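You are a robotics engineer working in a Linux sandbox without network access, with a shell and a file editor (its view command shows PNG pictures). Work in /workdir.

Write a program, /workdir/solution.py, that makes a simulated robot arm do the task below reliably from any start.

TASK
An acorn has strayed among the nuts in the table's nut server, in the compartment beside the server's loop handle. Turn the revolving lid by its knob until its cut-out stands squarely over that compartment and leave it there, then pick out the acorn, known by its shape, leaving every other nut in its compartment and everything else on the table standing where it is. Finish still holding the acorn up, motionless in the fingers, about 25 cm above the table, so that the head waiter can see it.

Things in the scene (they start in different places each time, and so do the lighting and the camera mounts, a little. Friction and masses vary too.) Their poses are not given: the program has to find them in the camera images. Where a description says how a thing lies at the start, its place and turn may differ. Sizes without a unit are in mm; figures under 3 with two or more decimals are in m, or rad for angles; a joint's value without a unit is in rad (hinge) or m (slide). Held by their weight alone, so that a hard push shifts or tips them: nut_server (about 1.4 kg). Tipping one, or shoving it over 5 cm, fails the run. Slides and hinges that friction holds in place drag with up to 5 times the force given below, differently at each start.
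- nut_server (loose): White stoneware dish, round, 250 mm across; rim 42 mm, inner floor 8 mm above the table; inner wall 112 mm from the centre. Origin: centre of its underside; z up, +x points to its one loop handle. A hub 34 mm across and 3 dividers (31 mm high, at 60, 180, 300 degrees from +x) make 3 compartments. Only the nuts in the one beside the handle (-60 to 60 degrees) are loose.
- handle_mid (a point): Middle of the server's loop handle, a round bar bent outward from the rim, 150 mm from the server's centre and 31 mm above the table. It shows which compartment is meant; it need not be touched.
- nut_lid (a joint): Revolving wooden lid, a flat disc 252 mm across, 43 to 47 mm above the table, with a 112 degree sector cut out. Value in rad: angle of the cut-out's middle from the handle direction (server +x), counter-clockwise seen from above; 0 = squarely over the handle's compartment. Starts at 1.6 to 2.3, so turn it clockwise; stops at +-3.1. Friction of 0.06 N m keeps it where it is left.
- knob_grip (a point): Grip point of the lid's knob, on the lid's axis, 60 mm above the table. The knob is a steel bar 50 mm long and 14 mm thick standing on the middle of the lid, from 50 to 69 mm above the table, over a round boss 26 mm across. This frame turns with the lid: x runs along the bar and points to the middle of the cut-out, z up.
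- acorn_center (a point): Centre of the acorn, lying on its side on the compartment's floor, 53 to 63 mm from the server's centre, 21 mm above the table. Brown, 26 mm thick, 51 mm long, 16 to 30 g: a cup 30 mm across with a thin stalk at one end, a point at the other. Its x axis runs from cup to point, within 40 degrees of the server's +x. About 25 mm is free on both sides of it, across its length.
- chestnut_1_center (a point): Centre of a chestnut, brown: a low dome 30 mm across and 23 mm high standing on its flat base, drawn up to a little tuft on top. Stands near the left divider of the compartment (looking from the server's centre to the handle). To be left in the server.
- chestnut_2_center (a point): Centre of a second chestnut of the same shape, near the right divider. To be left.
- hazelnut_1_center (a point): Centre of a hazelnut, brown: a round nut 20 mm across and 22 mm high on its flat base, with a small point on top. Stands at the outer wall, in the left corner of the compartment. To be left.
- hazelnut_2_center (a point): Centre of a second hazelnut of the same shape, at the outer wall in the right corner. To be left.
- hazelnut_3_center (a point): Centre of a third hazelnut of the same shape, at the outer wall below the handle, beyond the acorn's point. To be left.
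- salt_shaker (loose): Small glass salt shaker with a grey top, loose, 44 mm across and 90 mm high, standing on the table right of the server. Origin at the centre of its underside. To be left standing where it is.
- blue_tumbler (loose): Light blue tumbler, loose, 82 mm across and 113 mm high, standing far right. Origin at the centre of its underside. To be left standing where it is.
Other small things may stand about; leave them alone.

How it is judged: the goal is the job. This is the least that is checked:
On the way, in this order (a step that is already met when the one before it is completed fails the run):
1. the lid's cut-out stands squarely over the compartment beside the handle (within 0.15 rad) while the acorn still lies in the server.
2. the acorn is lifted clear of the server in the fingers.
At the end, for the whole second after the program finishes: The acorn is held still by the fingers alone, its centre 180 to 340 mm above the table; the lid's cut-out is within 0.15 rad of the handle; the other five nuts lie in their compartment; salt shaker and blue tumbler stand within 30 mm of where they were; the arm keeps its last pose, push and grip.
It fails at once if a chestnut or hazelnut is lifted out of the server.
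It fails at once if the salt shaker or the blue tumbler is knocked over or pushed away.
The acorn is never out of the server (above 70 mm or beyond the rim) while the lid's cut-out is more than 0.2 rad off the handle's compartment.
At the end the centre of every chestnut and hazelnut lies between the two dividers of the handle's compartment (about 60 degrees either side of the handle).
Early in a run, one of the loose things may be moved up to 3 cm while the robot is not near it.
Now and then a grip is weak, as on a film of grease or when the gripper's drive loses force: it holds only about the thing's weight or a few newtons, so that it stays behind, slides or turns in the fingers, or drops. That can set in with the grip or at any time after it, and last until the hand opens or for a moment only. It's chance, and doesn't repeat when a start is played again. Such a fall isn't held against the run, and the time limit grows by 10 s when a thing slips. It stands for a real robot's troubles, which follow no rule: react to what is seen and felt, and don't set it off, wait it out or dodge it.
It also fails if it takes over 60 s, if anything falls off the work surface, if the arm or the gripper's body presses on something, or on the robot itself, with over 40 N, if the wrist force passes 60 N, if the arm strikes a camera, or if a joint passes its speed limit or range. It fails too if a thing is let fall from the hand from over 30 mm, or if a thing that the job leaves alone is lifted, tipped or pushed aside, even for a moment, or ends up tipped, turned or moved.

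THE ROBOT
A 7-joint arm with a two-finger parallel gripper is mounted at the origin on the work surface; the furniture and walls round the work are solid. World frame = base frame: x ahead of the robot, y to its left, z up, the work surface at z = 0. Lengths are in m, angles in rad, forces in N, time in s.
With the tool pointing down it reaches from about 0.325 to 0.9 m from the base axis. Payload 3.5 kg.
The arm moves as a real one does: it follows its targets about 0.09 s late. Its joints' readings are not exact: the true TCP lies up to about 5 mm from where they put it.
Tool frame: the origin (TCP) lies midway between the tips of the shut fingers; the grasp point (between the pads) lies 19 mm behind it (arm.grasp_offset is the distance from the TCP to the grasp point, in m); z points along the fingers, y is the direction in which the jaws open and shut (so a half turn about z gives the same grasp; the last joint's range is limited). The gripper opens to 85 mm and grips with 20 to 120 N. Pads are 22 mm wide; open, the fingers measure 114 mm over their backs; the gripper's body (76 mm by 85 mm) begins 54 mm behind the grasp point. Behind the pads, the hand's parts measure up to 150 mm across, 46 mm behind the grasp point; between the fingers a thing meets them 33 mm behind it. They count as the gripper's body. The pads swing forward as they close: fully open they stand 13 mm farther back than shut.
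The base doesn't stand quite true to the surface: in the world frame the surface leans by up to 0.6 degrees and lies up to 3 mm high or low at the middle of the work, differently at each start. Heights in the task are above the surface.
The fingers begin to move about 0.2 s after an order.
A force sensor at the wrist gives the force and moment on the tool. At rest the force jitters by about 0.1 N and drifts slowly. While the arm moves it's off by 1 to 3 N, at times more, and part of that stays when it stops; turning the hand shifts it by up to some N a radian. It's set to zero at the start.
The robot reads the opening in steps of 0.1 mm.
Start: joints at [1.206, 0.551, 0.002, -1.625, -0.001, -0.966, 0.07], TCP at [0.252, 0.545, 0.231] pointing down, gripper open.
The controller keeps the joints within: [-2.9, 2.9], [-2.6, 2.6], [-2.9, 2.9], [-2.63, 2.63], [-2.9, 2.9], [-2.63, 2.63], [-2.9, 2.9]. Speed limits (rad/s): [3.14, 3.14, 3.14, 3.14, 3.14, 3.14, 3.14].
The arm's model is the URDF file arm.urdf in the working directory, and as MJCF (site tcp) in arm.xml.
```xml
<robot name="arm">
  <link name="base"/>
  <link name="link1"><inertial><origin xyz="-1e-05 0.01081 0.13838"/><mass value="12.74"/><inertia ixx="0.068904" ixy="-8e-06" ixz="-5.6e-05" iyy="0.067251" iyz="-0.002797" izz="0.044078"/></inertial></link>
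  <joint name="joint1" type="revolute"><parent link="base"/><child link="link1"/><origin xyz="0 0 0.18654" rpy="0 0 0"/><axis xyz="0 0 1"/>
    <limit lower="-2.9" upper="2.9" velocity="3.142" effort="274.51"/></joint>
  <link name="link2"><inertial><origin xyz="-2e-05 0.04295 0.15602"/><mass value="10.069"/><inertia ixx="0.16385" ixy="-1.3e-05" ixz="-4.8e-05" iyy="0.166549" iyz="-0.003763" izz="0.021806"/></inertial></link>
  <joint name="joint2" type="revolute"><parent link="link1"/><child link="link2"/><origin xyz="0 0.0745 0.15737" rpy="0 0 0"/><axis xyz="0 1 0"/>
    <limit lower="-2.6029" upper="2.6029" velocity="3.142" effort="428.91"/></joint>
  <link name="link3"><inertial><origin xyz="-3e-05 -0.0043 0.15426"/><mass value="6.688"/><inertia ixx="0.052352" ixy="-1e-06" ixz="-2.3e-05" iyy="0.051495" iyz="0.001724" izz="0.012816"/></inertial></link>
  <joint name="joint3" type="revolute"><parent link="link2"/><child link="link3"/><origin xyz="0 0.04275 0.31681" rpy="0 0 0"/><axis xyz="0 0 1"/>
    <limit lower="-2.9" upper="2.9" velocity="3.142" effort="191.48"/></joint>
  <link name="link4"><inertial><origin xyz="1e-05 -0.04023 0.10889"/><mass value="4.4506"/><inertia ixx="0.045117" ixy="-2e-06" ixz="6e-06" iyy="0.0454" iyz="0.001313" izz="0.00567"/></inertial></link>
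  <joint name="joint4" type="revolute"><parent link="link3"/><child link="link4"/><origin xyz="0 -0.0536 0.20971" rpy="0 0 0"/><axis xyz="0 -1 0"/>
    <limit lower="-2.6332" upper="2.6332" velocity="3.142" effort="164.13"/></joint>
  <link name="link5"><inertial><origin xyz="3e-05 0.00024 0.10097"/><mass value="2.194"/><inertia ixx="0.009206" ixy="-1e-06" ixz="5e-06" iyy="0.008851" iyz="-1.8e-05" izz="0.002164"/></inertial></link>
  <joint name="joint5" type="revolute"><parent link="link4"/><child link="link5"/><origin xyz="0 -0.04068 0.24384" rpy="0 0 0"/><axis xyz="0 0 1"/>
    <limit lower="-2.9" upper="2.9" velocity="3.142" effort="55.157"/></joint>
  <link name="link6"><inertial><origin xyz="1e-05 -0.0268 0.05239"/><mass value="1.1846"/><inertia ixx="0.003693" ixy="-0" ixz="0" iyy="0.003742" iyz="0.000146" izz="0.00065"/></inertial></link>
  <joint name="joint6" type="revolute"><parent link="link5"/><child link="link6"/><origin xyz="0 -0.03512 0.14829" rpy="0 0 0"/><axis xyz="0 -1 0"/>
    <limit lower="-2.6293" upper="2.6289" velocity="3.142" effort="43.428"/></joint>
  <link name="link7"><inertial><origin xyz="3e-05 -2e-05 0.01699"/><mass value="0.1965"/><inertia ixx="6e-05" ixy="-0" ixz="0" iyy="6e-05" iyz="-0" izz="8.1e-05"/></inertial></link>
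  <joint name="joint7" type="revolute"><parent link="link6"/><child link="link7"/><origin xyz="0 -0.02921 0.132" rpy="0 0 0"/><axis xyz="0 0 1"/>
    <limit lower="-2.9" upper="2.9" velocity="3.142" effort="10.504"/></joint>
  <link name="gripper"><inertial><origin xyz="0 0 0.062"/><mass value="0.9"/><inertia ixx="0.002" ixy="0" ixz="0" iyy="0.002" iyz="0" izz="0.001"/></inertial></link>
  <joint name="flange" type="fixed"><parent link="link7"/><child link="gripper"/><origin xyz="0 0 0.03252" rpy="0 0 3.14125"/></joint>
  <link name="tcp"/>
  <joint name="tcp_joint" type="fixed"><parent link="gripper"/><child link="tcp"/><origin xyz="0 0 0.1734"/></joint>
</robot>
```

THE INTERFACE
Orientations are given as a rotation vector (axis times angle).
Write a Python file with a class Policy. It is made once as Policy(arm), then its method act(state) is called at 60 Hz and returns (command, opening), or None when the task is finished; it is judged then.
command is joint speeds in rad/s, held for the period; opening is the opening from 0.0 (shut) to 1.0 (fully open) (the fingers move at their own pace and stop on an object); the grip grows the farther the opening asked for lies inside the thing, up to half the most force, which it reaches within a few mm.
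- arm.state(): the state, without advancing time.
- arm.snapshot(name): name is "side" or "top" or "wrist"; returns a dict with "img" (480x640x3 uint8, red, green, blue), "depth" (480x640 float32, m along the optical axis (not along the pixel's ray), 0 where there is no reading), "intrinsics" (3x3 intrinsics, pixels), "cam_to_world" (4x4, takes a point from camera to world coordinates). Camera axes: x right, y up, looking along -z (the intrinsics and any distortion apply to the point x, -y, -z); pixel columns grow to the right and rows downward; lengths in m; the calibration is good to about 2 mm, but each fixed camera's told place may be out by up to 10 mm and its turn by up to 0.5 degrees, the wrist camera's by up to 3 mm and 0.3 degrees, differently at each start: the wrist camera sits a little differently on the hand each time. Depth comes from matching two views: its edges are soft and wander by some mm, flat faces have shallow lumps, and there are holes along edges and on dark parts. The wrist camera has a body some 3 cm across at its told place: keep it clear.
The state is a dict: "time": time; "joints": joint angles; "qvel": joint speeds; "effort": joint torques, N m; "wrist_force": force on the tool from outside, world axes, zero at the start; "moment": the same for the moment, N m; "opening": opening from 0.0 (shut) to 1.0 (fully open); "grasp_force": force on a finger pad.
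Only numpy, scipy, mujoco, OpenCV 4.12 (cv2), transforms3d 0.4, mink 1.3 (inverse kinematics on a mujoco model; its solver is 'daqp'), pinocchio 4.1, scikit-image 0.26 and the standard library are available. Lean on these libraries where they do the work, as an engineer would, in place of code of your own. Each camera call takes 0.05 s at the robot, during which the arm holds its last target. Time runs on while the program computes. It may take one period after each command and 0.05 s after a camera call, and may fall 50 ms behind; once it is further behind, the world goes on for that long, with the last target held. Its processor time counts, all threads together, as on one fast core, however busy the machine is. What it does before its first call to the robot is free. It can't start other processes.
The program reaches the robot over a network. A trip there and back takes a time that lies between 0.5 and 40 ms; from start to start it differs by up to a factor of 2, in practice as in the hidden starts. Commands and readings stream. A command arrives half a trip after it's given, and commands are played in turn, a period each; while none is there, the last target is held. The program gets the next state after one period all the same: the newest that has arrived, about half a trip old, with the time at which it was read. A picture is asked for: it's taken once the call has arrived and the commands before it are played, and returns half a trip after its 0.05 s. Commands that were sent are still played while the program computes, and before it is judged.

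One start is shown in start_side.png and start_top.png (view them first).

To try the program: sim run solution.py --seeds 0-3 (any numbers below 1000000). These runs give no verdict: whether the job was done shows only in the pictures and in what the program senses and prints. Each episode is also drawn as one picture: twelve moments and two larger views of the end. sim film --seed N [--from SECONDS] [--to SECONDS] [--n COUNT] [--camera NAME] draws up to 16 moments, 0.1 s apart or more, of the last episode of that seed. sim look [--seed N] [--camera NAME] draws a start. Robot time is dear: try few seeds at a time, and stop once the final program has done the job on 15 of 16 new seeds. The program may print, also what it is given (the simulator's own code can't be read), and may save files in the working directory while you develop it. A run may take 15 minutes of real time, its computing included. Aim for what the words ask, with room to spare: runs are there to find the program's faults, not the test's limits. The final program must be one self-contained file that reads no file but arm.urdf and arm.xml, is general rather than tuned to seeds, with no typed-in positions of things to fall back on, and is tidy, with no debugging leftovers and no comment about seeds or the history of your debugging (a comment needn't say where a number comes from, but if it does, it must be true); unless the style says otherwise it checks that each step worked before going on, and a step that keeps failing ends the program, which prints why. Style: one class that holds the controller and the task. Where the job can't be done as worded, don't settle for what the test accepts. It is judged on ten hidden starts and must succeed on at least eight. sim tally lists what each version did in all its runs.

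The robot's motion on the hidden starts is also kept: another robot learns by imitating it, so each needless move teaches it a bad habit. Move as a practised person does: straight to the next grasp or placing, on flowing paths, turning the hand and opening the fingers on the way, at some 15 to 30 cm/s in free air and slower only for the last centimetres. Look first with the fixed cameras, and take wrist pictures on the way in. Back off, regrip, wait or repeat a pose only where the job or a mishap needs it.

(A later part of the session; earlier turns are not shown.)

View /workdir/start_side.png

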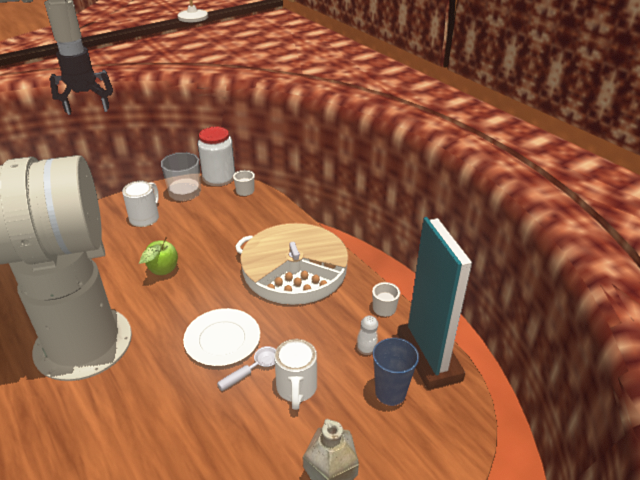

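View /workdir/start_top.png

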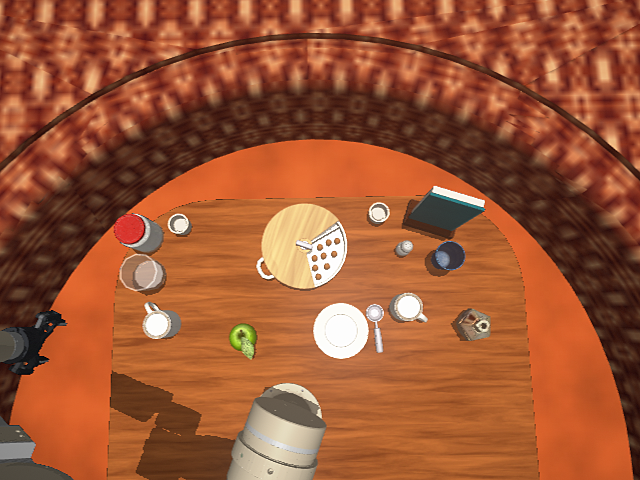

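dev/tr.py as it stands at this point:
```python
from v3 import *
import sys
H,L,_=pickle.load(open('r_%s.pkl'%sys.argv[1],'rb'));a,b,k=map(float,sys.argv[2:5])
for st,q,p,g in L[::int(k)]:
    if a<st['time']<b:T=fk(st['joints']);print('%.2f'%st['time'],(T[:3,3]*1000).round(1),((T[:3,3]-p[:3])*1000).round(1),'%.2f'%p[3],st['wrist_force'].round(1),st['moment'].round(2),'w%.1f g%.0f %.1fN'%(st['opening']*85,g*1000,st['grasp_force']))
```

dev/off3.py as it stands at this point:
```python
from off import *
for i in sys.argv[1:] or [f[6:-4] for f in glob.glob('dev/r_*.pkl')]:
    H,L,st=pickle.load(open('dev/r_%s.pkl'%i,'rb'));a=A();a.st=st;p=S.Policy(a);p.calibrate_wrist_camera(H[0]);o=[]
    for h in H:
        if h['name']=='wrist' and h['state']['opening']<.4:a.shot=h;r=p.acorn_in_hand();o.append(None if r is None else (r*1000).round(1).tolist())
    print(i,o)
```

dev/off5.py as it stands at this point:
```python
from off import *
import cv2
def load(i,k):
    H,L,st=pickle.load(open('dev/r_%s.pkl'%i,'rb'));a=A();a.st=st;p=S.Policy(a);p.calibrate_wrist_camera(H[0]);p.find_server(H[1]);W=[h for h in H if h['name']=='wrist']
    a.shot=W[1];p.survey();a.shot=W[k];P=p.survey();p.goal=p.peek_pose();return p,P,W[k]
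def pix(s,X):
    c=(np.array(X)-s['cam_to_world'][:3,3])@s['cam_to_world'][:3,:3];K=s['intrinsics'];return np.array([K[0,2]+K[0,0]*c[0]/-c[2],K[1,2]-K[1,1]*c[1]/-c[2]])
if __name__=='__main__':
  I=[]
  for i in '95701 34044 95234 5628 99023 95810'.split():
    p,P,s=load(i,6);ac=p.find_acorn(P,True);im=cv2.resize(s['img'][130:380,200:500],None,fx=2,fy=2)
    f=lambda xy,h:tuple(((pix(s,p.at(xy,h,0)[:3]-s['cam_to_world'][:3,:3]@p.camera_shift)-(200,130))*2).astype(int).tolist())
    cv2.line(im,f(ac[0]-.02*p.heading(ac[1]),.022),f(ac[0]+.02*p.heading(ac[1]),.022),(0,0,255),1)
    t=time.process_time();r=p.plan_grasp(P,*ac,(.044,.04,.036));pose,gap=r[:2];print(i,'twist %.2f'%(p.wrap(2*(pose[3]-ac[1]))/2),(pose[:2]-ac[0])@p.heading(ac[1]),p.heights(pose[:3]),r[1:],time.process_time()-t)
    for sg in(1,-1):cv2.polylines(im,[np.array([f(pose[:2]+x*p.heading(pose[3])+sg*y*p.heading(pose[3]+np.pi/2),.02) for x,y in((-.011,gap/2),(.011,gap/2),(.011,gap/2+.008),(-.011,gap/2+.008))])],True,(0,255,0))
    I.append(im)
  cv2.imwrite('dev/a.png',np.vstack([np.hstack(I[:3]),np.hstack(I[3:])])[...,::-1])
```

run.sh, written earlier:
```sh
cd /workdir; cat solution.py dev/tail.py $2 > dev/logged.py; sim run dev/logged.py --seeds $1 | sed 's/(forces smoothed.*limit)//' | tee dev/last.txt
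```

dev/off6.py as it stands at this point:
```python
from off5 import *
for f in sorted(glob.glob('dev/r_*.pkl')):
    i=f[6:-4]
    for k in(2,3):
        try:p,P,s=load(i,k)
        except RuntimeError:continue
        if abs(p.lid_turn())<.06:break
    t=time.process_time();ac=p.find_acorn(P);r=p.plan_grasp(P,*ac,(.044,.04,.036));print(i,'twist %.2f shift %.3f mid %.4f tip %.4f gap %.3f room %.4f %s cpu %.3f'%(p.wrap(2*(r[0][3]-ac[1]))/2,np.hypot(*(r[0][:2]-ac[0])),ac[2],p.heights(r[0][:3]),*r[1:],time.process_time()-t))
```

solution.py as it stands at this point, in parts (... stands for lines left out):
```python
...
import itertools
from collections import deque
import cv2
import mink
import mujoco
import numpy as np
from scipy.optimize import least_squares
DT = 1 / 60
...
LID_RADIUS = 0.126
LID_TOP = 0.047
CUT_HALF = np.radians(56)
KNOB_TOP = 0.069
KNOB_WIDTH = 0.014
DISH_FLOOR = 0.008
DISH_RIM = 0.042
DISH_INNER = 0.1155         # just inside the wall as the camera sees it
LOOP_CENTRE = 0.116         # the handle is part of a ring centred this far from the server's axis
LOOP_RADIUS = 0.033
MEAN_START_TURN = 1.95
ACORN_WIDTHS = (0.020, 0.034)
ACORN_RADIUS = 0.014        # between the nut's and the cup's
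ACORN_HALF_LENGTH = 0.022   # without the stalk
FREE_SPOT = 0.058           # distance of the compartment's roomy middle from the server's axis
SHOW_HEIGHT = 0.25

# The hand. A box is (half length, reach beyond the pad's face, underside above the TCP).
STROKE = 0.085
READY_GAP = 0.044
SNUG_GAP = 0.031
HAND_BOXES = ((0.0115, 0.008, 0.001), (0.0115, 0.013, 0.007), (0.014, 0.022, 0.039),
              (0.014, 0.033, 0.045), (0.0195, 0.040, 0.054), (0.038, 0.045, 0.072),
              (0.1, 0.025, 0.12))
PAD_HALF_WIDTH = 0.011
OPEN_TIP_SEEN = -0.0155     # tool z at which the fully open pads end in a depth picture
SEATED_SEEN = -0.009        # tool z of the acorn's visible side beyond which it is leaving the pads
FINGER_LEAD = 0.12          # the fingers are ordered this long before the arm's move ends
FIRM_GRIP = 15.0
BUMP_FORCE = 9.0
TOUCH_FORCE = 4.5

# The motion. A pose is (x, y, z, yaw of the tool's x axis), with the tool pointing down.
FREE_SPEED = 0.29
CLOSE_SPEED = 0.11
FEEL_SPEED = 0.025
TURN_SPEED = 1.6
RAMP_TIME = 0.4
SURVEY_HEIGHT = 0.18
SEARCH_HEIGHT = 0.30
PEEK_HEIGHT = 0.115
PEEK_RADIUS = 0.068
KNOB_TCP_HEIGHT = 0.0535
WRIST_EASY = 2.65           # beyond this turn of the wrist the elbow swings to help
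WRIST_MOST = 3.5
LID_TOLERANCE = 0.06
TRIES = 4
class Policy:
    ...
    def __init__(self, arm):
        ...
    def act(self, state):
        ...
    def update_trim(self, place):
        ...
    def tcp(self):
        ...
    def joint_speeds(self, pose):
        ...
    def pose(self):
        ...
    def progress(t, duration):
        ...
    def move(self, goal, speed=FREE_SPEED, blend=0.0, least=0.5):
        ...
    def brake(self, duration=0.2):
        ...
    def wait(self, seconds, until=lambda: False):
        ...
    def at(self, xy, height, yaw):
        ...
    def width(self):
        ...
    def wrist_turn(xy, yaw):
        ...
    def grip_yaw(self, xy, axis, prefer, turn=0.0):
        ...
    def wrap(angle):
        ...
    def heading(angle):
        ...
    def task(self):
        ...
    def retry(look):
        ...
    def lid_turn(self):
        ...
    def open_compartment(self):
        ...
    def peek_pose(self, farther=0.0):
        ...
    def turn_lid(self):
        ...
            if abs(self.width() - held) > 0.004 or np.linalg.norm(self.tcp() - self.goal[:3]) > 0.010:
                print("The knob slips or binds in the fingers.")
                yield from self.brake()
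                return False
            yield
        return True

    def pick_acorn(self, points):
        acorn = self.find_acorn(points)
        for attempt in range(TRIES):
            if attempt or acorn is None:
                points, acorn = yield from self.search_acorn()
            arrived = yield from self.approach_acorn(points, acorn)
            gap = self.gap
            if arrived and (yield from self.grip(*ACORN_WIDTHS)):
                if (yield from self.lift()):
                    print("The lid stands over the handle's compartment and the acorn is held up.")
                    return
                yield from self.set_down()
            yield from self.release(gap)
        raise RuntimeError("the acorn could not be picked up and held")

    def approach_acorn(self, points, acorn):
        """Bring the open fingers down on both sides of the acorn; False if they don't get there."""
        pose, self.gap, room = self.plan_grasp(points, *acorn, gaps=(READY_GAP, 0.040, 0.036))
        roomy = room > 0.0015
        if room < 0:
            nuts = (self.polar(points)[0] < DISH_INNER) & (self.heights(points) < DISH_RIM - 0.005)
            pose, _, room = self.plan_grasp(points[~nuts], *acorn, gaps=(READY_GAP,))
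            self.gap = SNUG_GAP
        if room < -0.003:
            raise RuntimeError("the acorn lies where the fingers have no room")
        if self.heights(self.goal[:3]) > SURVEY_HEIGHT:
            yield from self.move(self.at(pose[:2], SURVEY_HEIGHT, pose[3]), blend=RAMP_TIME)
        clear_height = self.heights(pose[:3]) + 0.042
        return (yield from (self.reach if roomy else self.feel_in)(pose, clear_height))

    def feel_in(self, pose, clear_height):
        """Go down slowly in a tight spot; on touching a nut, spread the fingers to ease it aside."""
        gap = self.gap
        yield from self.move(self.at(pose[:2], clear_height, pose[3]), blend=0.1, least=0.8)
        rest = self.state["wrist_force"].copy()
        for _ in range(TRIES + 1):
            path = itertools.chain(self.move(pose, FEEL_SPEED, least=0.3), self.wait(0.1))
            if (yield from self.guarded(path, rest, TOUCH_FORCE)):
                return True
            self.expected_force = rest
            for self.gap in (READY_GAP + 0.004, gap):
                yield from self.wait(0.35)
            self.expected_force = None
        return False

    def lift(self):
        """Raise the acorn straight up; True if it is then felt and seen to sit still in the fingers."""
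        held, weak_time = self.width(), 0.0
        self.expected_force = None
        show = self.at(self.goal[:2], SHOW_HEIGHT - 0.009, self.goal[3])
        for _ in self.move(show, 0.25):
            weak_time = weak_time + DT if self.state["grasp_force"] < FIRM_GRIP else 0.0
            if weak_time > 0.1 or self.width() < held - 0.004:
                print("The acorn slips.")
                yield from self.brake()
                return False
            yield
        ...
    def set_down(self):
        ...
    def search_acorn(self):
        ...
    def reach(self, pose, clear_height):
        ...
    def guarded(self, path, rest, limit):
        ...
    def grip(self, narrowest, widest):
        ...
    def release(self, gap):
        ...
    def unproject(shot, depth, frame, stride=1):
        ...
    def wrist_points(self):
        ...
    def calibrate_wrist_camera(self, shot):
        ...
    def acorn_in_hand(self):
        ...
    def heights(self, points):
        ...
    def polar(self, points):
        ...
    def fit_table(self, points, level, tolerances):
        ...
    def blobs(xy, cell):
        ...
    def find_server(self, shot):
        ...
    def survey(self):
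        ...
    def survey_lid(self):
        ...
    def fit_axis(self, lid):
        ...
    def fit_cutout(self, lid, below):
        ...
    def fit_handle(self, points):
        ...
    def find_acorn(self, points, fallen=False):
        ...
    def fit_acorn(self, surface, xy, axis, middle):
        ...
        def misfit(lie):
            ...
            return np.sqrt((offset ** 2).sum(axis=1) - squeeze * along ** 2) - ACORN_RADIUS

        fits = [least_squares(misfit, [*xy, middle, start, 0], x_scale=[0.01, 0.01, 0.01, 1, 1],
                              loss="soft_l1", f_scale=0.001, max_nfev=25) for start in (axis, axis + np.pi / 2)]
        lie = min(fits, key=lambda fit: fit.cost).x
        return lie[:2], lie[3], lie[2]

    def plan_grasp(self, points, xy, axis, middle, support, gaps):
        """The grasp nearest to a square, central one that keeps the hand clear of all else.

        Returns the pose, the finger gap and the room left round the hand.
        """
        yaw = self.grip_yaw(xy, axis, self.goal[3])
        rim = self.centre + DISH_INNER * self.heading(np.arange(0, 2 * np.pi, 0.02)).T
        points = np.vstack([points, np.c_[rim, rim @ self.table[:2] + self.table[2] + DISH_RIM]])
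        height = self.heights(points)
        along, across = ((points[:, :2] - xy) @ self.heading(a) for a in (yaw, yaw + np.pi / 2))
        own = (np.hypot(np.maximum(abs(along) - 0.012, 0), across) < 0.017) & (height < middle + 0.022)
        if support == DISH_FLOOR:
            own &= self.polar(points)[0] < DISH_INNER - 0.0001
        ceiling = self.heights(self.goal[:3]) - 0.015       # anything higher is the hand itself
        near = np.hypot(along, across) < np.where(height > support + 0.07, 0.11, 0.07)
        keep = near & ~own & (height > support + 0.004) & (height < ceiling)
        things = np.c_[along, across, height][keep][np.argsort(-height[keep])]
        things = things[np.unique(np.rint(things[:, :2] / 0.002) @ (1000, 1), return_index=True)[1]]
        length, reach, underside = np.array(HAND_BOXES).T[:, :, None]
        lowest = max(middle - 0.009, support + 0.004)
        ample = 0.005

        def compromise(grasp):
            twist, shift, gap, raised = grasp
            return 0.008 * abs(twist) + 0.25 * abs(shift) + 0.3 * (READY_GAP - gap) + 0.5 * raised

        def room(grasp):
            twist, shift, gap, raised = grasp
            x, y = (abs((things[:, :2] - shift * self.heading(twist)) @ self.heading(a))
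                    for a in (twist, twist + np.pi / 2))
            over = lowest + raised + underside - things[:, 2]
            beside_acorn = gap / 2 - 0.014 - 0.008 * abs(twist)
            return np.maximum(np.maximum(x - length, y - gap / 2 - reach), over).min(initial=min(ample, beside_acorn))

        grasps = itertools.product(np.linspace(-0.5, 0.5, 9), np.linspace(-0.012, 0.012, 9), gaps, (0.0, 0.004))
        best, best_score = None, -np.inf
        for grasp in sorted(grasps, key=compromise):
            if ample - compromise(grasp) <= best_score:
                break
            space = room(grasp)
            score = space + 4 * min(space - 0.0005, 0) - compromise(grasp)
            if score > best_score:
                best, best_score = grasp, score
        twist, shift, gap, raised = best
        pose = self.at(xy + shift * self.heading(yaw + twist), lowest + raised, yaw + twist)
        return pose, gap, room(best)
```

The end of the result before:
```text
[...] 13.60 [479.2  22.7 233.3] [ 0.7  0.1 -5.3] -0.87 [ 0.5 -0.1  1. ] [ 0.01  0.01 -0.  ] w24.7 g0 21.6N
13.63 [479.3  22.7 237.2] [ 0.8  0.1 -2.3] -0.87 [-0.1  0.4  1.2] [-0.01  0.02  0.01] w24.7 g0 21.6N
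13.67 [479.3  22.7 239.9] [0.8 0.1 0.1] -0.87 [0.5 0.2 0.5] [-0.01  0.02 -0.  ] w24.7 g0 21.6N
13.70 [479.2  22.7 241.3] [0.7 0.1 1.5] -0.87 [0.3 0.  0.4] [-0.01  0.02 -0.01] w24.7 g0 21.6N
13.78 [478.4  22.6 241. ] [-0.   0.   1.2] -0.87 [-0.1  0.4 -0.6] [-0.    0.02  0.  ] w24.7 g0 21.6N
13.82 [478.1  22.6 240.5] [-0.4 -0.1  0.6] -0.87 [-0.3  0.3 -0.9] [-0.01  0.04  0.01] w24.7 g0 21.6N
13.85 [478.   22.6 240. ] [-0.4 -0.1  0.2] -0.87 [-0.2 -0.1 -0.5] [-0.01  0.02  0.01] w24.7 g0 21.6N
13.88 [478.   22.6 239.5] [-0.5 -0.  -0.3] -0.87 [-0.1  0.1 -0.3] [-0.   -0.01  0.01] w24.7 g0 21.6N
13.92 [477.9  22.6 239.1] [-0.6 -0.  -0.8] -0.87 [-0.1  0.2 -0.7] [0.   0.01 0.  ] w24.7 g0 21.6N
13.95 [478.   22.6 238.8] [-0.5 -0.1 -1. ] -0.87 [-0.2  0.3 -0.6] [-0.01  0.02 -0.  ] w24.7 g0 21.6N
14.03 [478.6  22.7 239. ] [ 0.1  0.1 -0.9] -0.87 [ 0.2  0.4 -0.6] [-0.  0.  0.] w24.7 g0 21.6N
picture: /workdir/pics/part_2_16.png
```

```bash
cd /workdir/dev; python3 tr.py 95234 12.2 13.5 2; cd ..; python3 dev/off3.py 95234; sim film --seed 14 --from 12.2 --to 15.4 --n 12 --camera wrist
```

View /workdir/pics/part_3_14.png

```text
12.23 [478.2  22.5  10.6] [-0.3 -0.1 -0.2] -0.87 [ 0.   0.6 -0.3] [-0.01  0.01  0.  ] w38.1 g0 0.0N
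12.27 [478.5  22.6  10.7] [ 0.1 -0.  -0.1] -0.87 [-0.1  0.4 -0.2] [-0.    0.01  0.01] w33.2 g0 0.0N
12.30 [478.9  22.6  10.9] [0.4 0.  0.1] -0.87 [ 0.1  0.2 -0. ] [-0.    0.01  0.01] w28.3 g0 0.0N
12.33 [479.1  22.7  11.1] [0.7 0.  0.3] -0.87 [-0.9  1.6 12.3] [0.25 0.15 0.02] w23.8 g0 52.5N
12.37 [479.2  22.7  11.3] [0.7 0.1 0.4] -0.87 [-0.2  0.3  1.3] [0.04 0.01 0.02] w23.5 g0 58.7N
12.40 [479.2  22.7  11.2] [0.7 0.1 0.4] -0.87 [-0.6  0.2  4. ] [-0.02  0.09  0.  ] w23.5 g0 59.0N
12.43 [479.2  22.7  11.2] [0.7 0.1 0.2] -0.87 [-0.2  0.7  2.5] [0.12 0.02 0.01] w23.5 g0 58.8N
12.47 [479.2  22.7  11.3] [ 0.7  0.1 -0.3] -0.87 [-0.   0.4  1.1] [0.04 0.01 0.01] w23.5 g0 58.7N
12.50 [479.2  22.7  11.3] [ 0.7  0.1 -1.5] -0.87 [ 0.1 -0.   1.9] [-0.06 -0.02  0.  ] w23.5 g0 58.8N
12.53 [479.2  22.7  11.3] [ 0.7  0.1 -3.6] -0.87 [0.5 0.3 0.3] [ 0.03 -0.1  -0.  ] w23.5 g0 58.6N
12.57 [478.8  22.7  11.5] [ 0.3  0.  -6.4] -0.87 [ 0.6  0.3 -0.8] [-0.01 -0.02  0.  ] w23.5 g0 58.6N
12.60 [478.1  22.6  12.3] [-0.4 -0.  -9.9] -0.87 [-0.3  0.2 -1.2] [-0.01  0.02  0.01] w24.4 g0 30.4N
12.63 [477.6  22.6  13.9] [ -0.8  -0.  -13.5] -0.87 [-0.5  0.3 -1.1] [-0.01  0.02  0.01] w24.6 g0 23.9N
12.67 [477.3  22.5  16.7] [ -1.1  -0.1 -16.9] -0.87 [-0.2  0.2 -1.2] [ 0.   -0.01  0.01] w24.7 g0 22.3N
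12.70 [476.9  22.5  20.6] [ -1.6  -0.2 -20.1] -0.87 [ 0.5  0.4 -1.4] [ 0.   -0.01 -0.01] w24.7 g0 21.8N
12.73 [476.4  22.4  25.7] [ -2.1  -0.3 -22.7] -0.87 [ 0.1  1.2 -2. ] [-0.02  0.03  0.02] w24.7 g0 21.7N
12.77 [476.3  22.3  32. ] [ -2.2  -0.3 -24.6] -0.87 [ 0.2  0.9 -1.2] [-0.01  0.04  0.01] w24.7 g0 21.7N
12.80 [476.6  22.4  39.3] [ -1.9  -0.3 -25.7] -0.87 [ 0.4  0.8 -1.3] [-0.01  0.02  0.  ] w24.7 g0 21.6N
12.83 [477.1  22.4  47.3] [ -1.3  -0.2 -26. ] -0.87 [ 0.6  0.3 -1. ] [-0.01  0.01  0.  ] w24.7 g0 21.6N
12.87 [477.8  22.5  55.8] [ -0.7  -0.1 -25.8] -0.87 [ 0.7  1.3 -1.2] [-0.01  0.01  0.01] w24.7 g0 21.6N
12.90 [478.4  22.5  64.6] [ -0.   -0.1 -25.4] -0.87 [ 0.1  1.  -0.5] [-0.01  0.01  0.  ] w24.7 g0 21.6N
12.93 [479.   22.6  73.4] [  0.5  -0.  -24.9] -0.87 [-0.5  0.6 -0.5] [-0.01 -0.    0.01] w24.7 g0 21.6N
12.97 [479.3  22.6  82.1] [  0.8   0.  -24.5] -0.87 [-0.5  0.6 -0.3] [ 0. -0.  0.] w24.7 g0 21.6N
13.00 [479.4  22.6  90.7] [  0.9   0.  -24.3] -0.87 [-0.3  1.1 -0.6] [-0.01 -0.01 -0.  ] w24.7 g0 21.6N
13.03 [479.3  22.6  99.2] [  0.8  -0.  -24.2] -0.87 [-0.6  0.7 -0.9] [-0.    0.    0.01] w24.7 g0 21.6N
13.07 [479.1  22.6 107.6] [  0.6  -0.1 -24.1] -0.87 [-0.5  1.  -1.3] [-0.01  0.01  0.  ] w24.7 g0 21.6N
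13.10 [478.9  22.5 115.9] [  0.4  -0.1 -24.1] -0.87 [ 0.   0.8 -0.4] [-0.01  0.01  0.  ] w24.7 g0 21.6N
13.13 [478.7  22.5 124.3] [  0.2  -0.1 -24. ] -0.87 [ 0.2  0.7 -0.6] [0.   0.01 0.  ] w24.7 g0 21.6N
13.17 [478.5  22.5 132.6] [  0.   -0.2 -24. ] -0.87 [ 0.3  1.1 -0.3] [-0.01  0.02 -0.  ] w24.7 g0 21.6N
13.20 [478.3  22.4 141. ] [ -0.2  -0.2 -24. ] -0.87 [-0.1  0.7 -0.3] [-0.01  0.01  0.  ] w24.7 g0 21.6N
13.23 [478.2  22.4 149.4] [ -0.3  -0.2 -24. ] -0.87 [ 0.4  0.7 -0.7] [-0.02  0.02  0.  ] w24.7 g0 21.6N
13.27 [478.1  22.4 157.7] [ -0.4  -0.2 -24. ] -0.87 [-0.1  0.1 -0.6] [-0.    0.01  0.01] w24.7 g0 21.6N
13.30 [478.1  22.5 166. ] [ -0.4  -0.2 -23.9] -0.87 [-0.  -0.1 -0.6] [-0.    0.01  0.01] w24.7 g0 21.6N
13.33 [478.   22.4 174.4] [ -0.5  -0.2 -23.9] -0.87 [-0.1 -0.6 -1. ] [-0.01  0.01  0.  ] w24.7 g0 21.6N
13.37 [478.   22.5 182.7] [ -0.5  -0.2 -23.5] -0.87 [-0.2  0.4 -1. ] [-0.    0.01 -0.  ] w24.7 g0 21.6N
13.40 [477.9  22.5 191.1] [ -0.5  -0.2 -22.7] -0.87 [-0.8 -0.3 -1. ] [-0.01  0.01  0.  ] w24.7 g0 21.6N
13.43 [478.   22.5 199.3] [ -0.5  -0.1 -21. ] -0.87 [-0.2 -0.8 -0.3] [-0.01  0.02 -0.01] w24.7 g0 21.6N
13.47 [478.1  22.5 207.5] [ -0.3  -0.1 -18.7] -0.87 [ 0.1 -0.6 -0.2] [-0.01  0.02  0.01] w24.7 g0 21.6N
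95234 [[6.8, -0.0, -17.7], [6.9, -0.0, -17.6], [6.7, -0.0, -17.8]]
picture: /workdir/pics/part_3_14.png
```

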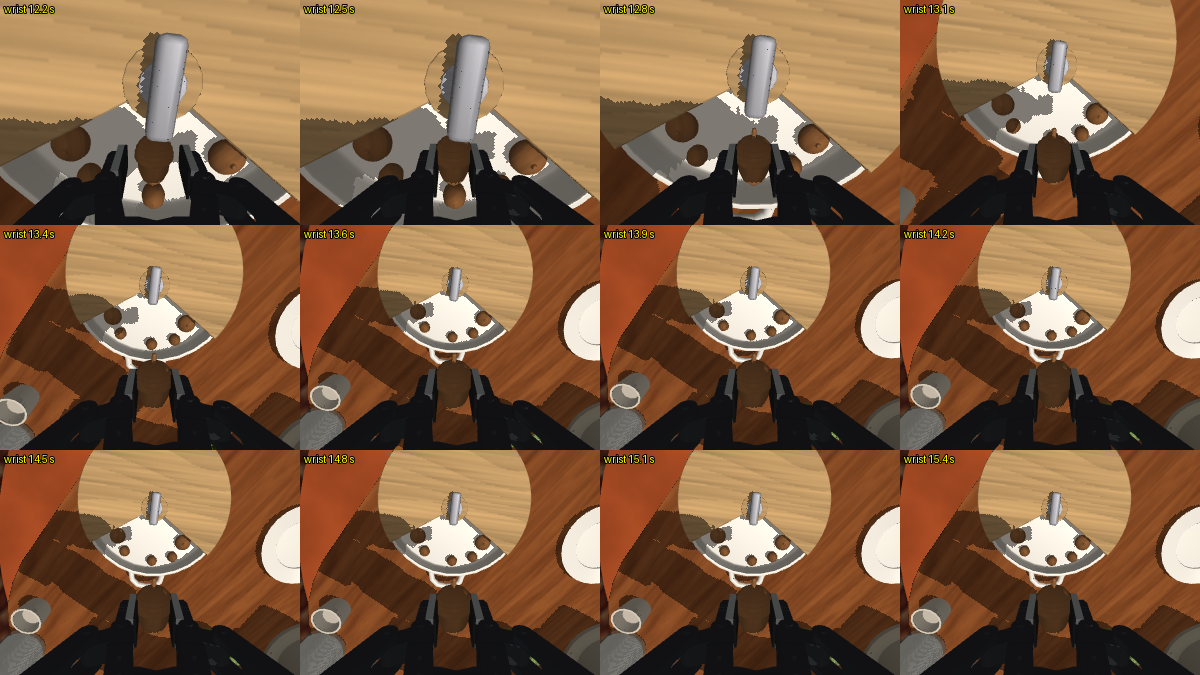

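```bash
cd /workdir; cat dev/ed.py - > dev/e7.py <<'E'
rep("SNUG_GAP = 0.031\n","")
between("    def pick_acorn","    def lift",'''    def pick_acorn(self, points):
        acorn = self.find_acorn(points)
        for attempt in range(TRIES + 2):
            if attempt or acorn is None:
                points, acorn = yield from self.search_acorn()
            pose, gap, room = self.plan_grasp(points, *acorn, FULL_GRASPS)
            hemmed_in = room < 0
            if hemmed_in:
                pose, gap, room = self.plan_grasp(points, *acorn, END_PINCHES)
            self.gap = gap
            if (yield from self.approach_acorn(pose, room)):
                if hemmed_in:
                    yield from self.draw_out(acorn[0])
                elif (yield from self.grip(*ACORN_WIDTHS)):
                    if (yield from self.lift()):
                        print("The lid stands over the handle's compartment and the acorn is held up.")
                        return
                    yield from self.set_down()
            yield from self.release(gap)
        raise RuntimeError("the acorn could not be picked up and held")

    def approach_acorn(self, pose, room):
        """Bring the open fingers down to `pose`, by feel if room is scant; False if they fall short."""
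        if room < -0.004:
            raise RuntimeError("the acorn lies where the fingers have no room")
        if self.heights(self.goal[:3]) > SURVEY_HEIGHT:
            yield from self.move(self.at(pose[:2], SURVEY_HEIGHT, pose[3]), blend=RAMP_TIME)
        clear_height = max(LID_TOP + 0.007, self.heights(pose[:3]) + 0.033)
        if room > 0.0015:
            return (yield from self.reach(pose, clear_height))
        yield from self.move(self.at(pose[:2], clear_height + 0.02, pose[3]), blend=0.2)
        rest = self.state["wrist_force"].copy()
        path = itertools.chain(self.move(self.at(pose[:2], clear_height, pose[3]), blend=0.25),
                               self.move(pose, FEEL_SPEED), self.wait(0.1))
        if not (yield from self.guarded(path, rest, TOUCH_FORCE)):
            yield from self.move(self.goal + (0, 0, 0.0015, 0), least=0.1)
        return self.goal[2] < pose[2] + 0.006

    def draw_out(self, xy):
        """Pinch a hemmed-in acorn by its free end and draw it toward the compartment's middle."""
        if np.linalg.norm(xy - self.centre) > DISH_INNER or self.heights(self.goal[:3]) > DISH_RIM:
            raise RuntimeError("the acorn has fallen where it cannot be gripped fully")
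        print("No room for a full grip: drawing the acorn to a free spot first.")
        rest = self.state["wrist_force"].copy()
        if not (yield from self.grip(0.008, ACORN_WIDTHS[1])):
            return
        self.expected_force = None
        way = self.centre + (FREE_SPOT + 0.01) * self.heading(self.handle) - xy
        yield from self.move(self.goal + (0, 0, 0.002, 0), least=0.3)
        yield from self.guarded(self.move(self.goal + (*way, 0, 0), 2 * FEEL_SPEED), rest, BUMP_FORCE)

''')
rep("# The motion.",'''# Grasps to choose from: twists off the acorn's axis, shifts along it, finger gaps and raises.
FULL_GRASPS = (np.linspace(-0.5, 0.5, 9), np.linspace(-0.009, 0.009, 7), (READY_GAP, 0.040, 0.036), (0, 0.004))
END_PINCHES = (np.linspace(-0.4, 0.4, 5), np.linspace(-0.021, 0.021, 15), (READY_GAP, 0.038), (0, 0.004, 0.008, 0.011))

# The motion.''')
rep("support, gaps):","support, choices):")
between("        grasps = itertools.product","        best, best_score = None","")
rep("sorted(grasps, key","sorted(itertools.product(*choices), key")
open('solution.py','w').write(s)
E
python3 dev/e7.py; sed -i 's/(.044,.04,.036)/S.FULL_GRASPS/' dev/off6.py;  sed -i 's/(.044,.04,.036)/S.END_PINCHES/; s/load(i,6)/load(i,5)/' dev/off5.py; python3 dev/off5.py && bash dev/run.sh 12-16 dev/inj1.py
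```

View /workdir/dev/a.png

```text
95701 twist 0.00 -0.020999999999999998 0.02 (0.044, np.float64(-0.0003194687944355068)) 0.04308957000000002
34044 twist -0.20 -0.01764119840114232 0.02 (0.044, np.float64(0.00045840765247376174)) 0.04781382300000003
95234 twist 0.00 0.0 0.012 (0.044, np.float64(0.005)) 0.010939481999999945
5628 twist 0.40 0.01934228087406058 0.02396397065120324 (0.038, np.float64(-0.000826372211315006)) 0.05019661699999989
99023 twist -0.20 -0.017641198401142356 0.016 (0.038, np.float64(0.0009508302582298435)) 0.06782577400000012
95810 twist -0.20 0.0 0.012 (0.038, np.float64(0.00047302250938508275)) 0.043609133999999994
seed 12: ran (27.36 s, 0.05 s of it while the program computed)
  peaks : {'wrist_N': 19.28, 'joint_speed': 0.51}
  printed:
    t1.87 survey [0.4723 0.1529] cut 2.882 handle 1.035 err 1.847 z -0.0010
     t3.29 grip 0.0124 60.9N True
    t5.76 survey [0.4707 0.1522] cut 1.035 handle 1.030 err 0.006 z -0.0014
     acorn r 0.0563 ang -0.01 axis 0.44 sup 0.008 twist 0.00 shift 0.000 gap 0.044 room 0.0041 mid 0.020 tip 0.012 
     t7.24 grip 0.0236 59.2N True
    DROP 0.17749643274902194
    The acorn slips.
    t10.03 survey [0.4714 0.1526] cut 1.037 handle 1.035 err 0.002 z -0.0014
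     acorn r 0.0976 ang 0.22 axis 0.16 sup 0.008 twist 0.00 shift 0.009 gap 0.036 room -0.0060 mid 0.020 tip 0.016 
     acorn r 0.0976 ang 0.22 axis 0.16 sup 0.008 twist 0.00 shift 0.021 gap 0.044 room -0.0003 mid 0.020 tip 0.020 
    No room for a full grip: drawing the acorn to a free spot first.
     t13.33 grip 0.0096 51.5N True
    t14.97 survey [0.4728 0.1579] cut 1.032 handle 1.030 err 0.002 z -0.0014
     acorn r 0.0878 ang 0.24 axis 0.01 sup 0.008 twist -0.12 shift 0.006 gap 0.044 room 0.0030 mid 0.020 tip 0.012 
     t17.24 grip 0.0232 58.5N True
    The acorn does not sit firmly in the fingers.
    t22.49 survey [0.4729 0.1584] cut 1.031 handle 1.030 err 0.001 z -0.0014
     acorn r 0.0635 ang -0.01 axis -0.02 sup 0.008 twist 0.00 shift 0.000 gap 0.044 room 0.0050 mid 0.021 tip 0.012 
     t24.30 grip 0.0235 58.9N True
    The lid stands over the handle's compartment and the acorn is held up.
     end 0.0235 58.8N q7 2.57 q3 -0.06 id 95701
seed 13: ran (21.1 s, 0.07 s of it while the program computed)
  peaks : {'wrist_N': 7.65, 'joint_speed': 0.51}
  printed:
    t2.23 survey [0.5206 0.069 ] cut 2.832 handle 1.173 err 1.659 z -0.0000
     t3.73 grip 0.0124 61.6N True
    t6.08 survey [0.5185 0.0689] cut 1.177 handle 1.173 err 0.004 z -0.0002
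     acorn r 0.0627 ang -0.01 axis 0.49 sup 0.008 twist 0.00 shift 0.000 gap 0.044 room 0.0050 mid 0.020 tip 0.012 
     t7.56 grip 0.0236 59.4N True
    DROP 0.17436135853319484
    The acorn slips.
    t10.31 survey [0.5185 0.0691] cut 1.176 handle 1.168 err 0.008 z -0.0001
     acorn r 0.0976 ang 0.20 axis -0.11 sup 0.008 twist 0.25 shift 0.006 gap 0.040 room -0.0042 mid 0.020 tip 0.012 
     acorn r 0.0976 ang 0.20 axis -0.11 sup 0.008 twist -0.20 shift 0.018 gap 0.044 room 0.0008 mid 0.020 tip 0.020 
    No room for a full grip: drawing the acorn to a free spot first.
     t13.60 grip 0.0175 54.9N True
    t16.20 survey [0.5183 0.0693] cut 1.174 handle 1.168 err 0.006 z -0.0001
     acorn r 0.0715 ang 0.12 axis -0.10 sup 0.008 twist -0.50 shift 0.006 gap 0.044 room 0.0040 mid 0.020 tip 0.012 
     t18.04 grip 0.0274 59.0N True
    The lid stands over the handle's compartment and the acorn is held up.
     end 0.0273 59.1N q7 2.73 q3 -0.29 id 34044
seed 14: ran (29.39 s, 0.22 s of it while the program computed)
  peaks : {'wrist_N': 12.18, 'joint_speed': 0.62}
  printed:
    t2.48 survey [ 0.5166 -0.0289] cut -2.073 handle 2.156 err 2.055 z -0.0007
     t3.89 grip 0.0124 60.6N True
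    t6.49 survey [ 0.5176 -0.0296] cut 2.159 handle 2.161 err -0.001 z -0.0007
     acorn r 0.0581 ang 0.08 axis -0.03 sup 0.008 twist 0.00 shift 0.000 gap 0.044 room 0.0050 mid 0.020 tip 0.012 
     t7.97 grip 0.0236 58.9N True
    DROP 0.14817375408145494
    The acorn slips.
    t10.61 survey [ 0.5173 -0.0289] cut 2.158 handle 2.161 err -0.003 z -0.0005
     acorn r 0.0923 ang 0.25 axis -1.56 sup 0.008 twist -0.50 shift 0.006 gap 0.036 room -0.0032 mid 0.027 tip 0.018 
     acorn r 0.0923 ang 0.25 axis -1.56 sup 0.008 twist -0.40 shift 0.021 gap 0.038 room 0.0004 mid 0.027 tip 0.026 
    No room for a full grip: drawing the acorn to a free spot first.
    Poor grip: -0 mm wide at 3 N.
     t15.78 grip -0.0000 2.7N False
    t18.22 survey [ 0.5177 -0.0294] cut 2.157 handle 2.161 err -0.004 z -0.0005
     acorn r 0.0910 ang 0.28 axis 0.38 sup 0.008 twist 0.00 shift 0.009 gap 0.044 room -0.0048 mid 0.021 tip 0.016 
     acorn r 0.0910 ang 0.28 axis 0.38 sup 0.008 twist 0.00 shift 0.018 gap 0.038 room 0.0005 mid 0.021 tip 0.012 
    No room for a full grip: drawing the acorn to a free spot first.
     t21.85 grip 0.0193 56.9N True
    t24.47 survey [ 0.518  -0.0297] cut 2.154 handle 2.161 err -0.006 z -0.0005
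     acorn r 0.0677 ang 0.03 axis 0.39 sup 0.008 twist -0.00 shift 0.000 gap 0.044 room 0.0050 mid 0.020 tip 0.012 
     t26.27 grip 0.0234 58.9N True
    The lid stands over the handle's compartment and the acorn is held up.
     end 0.0234 58.8N q7 0.73 q3 -0.00 id 95234
seed 15: ran (26.42 s, 0.19 s of it while the program computed)
  peaks : {'wrist_N': 27.8, 'joint_speed': 0.51}
  printed:
    t2.23 survey [0.512  0.0621] cut 2.829 handle 0.813 err 2.016 z -0.0018
     t3.66 grip 0.0124 60.0N True
    t6.24 survey [0.5114 0.0612] cut 0.814 handle 0.813 err 0.000 z -0.0025
     acorn r 0.0553 ang 0.08 axis -0.05 sup 0.008 twist 0.00 shift 0.000 gap 0.044 room 0.0050 mid 0.021 tip 0.012 
     t7.72 grip 0.0235 58.9N True
    DROP 0.12286652054560802
    The acorn slips.
    t10.16 survey [0.5119 0.0615] cut 0.809 handle 0.813 err -0.004 z -0.0026
     acorn r 0.1020 ang 0.32 axis -0.67 sup 0.008 twist 0.50 shift 0.000 gap 0.036 room -0.0088 mid 0.022 tip 0.013 
     acorn r 0.1020 ang 0.32 axis -0.67 sup 0.008 twist 0.40 shift 0.021 gap 0.038 room -0.0008 mid 0.022 tip 0.024 
    No room for a full grip: drawing the acorn to a free spot first.
    Poor grip: -0 mm wide at 7 N.
     t13.97 grip -0.0000 6.7N False
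    t15.28 survey [0.5122 0.0615] cut 0.812 handle 0.813 err -0.001 z -0.0026
     acorn r 0.0994 ang 0.18 axis 0.75 sup 0.008 twist -0.13 shift 0.009 gap 0.036 room -0.0012 mid 0.021 tip 0.012 
     acorn r 0.0994 ang 0.18 axis 0.75 sup 0.008 twist -0.20 shift 0.012 gap 0.038 room 0.0008 mid 0.021 tip 0.020 
    No room for a full grip: drawing the acorn to a free spot first.
     t18.76 grip 0.0210 57.2N True
    t21.57 survey [0.5118 0.0615] cut 0.811 handle 0.813 err -0.002 z -0.0026
     acorn r 0.0701 ang -0.02 axis 0.78 sup 0.008 twist -0.50 shift 0.006 gap 0.044 room 0.0033 mid 0.020 tip 0.012 
     t23.37 grip 0.0247 54.9N True
    The lid stands over the handle's compartment and the acorn is held up.
     end 0.0246 54.9N q7 2.30 q3 -0.01 id 5628
seed 16: ran (21.52 s, 0.1 s of it while the program computed)
  peaks : {'wrist_N': 10.58, 'joint_speed': 0.51}
  printed:
    t2.33 survey [0.4721 0.0216] cut -2.931 handle 1.312 err 2.040 z 0.0016
     t3.76 grip 0.0124 62.0N True
    t6.34 survey [0.4712 0.0216] cut 1.315 handle 1.312 err 0.003 z 0.0011
     acorn r 0.0546 ang 0.10 axis -0.51 sup 0.008 twist 0.00 shift 0.003 gap 0.044 room 0.0044 mid 0.020 tip 0.012 
     t7.83 grip 0.0234 58.8N True
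    DROP 0.20052688974817698
    The acorn slips.
    t10.68 survey [0.4716 0.0223] cut 1.314 handle 1.317 err -0.003 z 0.0011
     acorn r 0.0913 ang -0.24 axis -0.10 sup 0.008 twist 0.50 shift 0.003 gap 0.040 room -0.0054 mid 0.020 tip 0.012 
     acorn r 0.0913 ang -0.24 axis -0.10 sup 0.008 twist -0.20 shift 0.018 gap 0.038 room 0.0013 mid 0.020 tip 0.016 
    No room for a full grip: drawing the acorn to a free spot first.
     t14.05 grip 0.0197 56.2N True
    t16.60 survey [0.4714 0.0222] cut 1.314 handle 1.317 err -0.003 z 0.0012
     acorn r 0.0670 ang 0.00 axis -0.14 sup 0.008 twist 0.00 shift 0.000 gap 0.044 room 0.0050 mid 0.020 tip 0.012 
     t18.41 grip 0.0235 58.8N True
    The lid stands over the handle's compartment and the acorn is held up.
     end 0.0235 58.8N q7 2.23 q3 -0.00 id 99023
seed 12 drawn, picture: /workdir/pics/film_50_12.png
seed 13 drawn, picture: /workdir/pics/film_50_13.png
seed 14 drawn, picture: /workdir/pics/film_50_14.png
seed 15 drawn, picture: /workdir/pics/film_50_15.png
seed 16 drawn, picture: /workdir/pics/film_50_16.png
5 run
```

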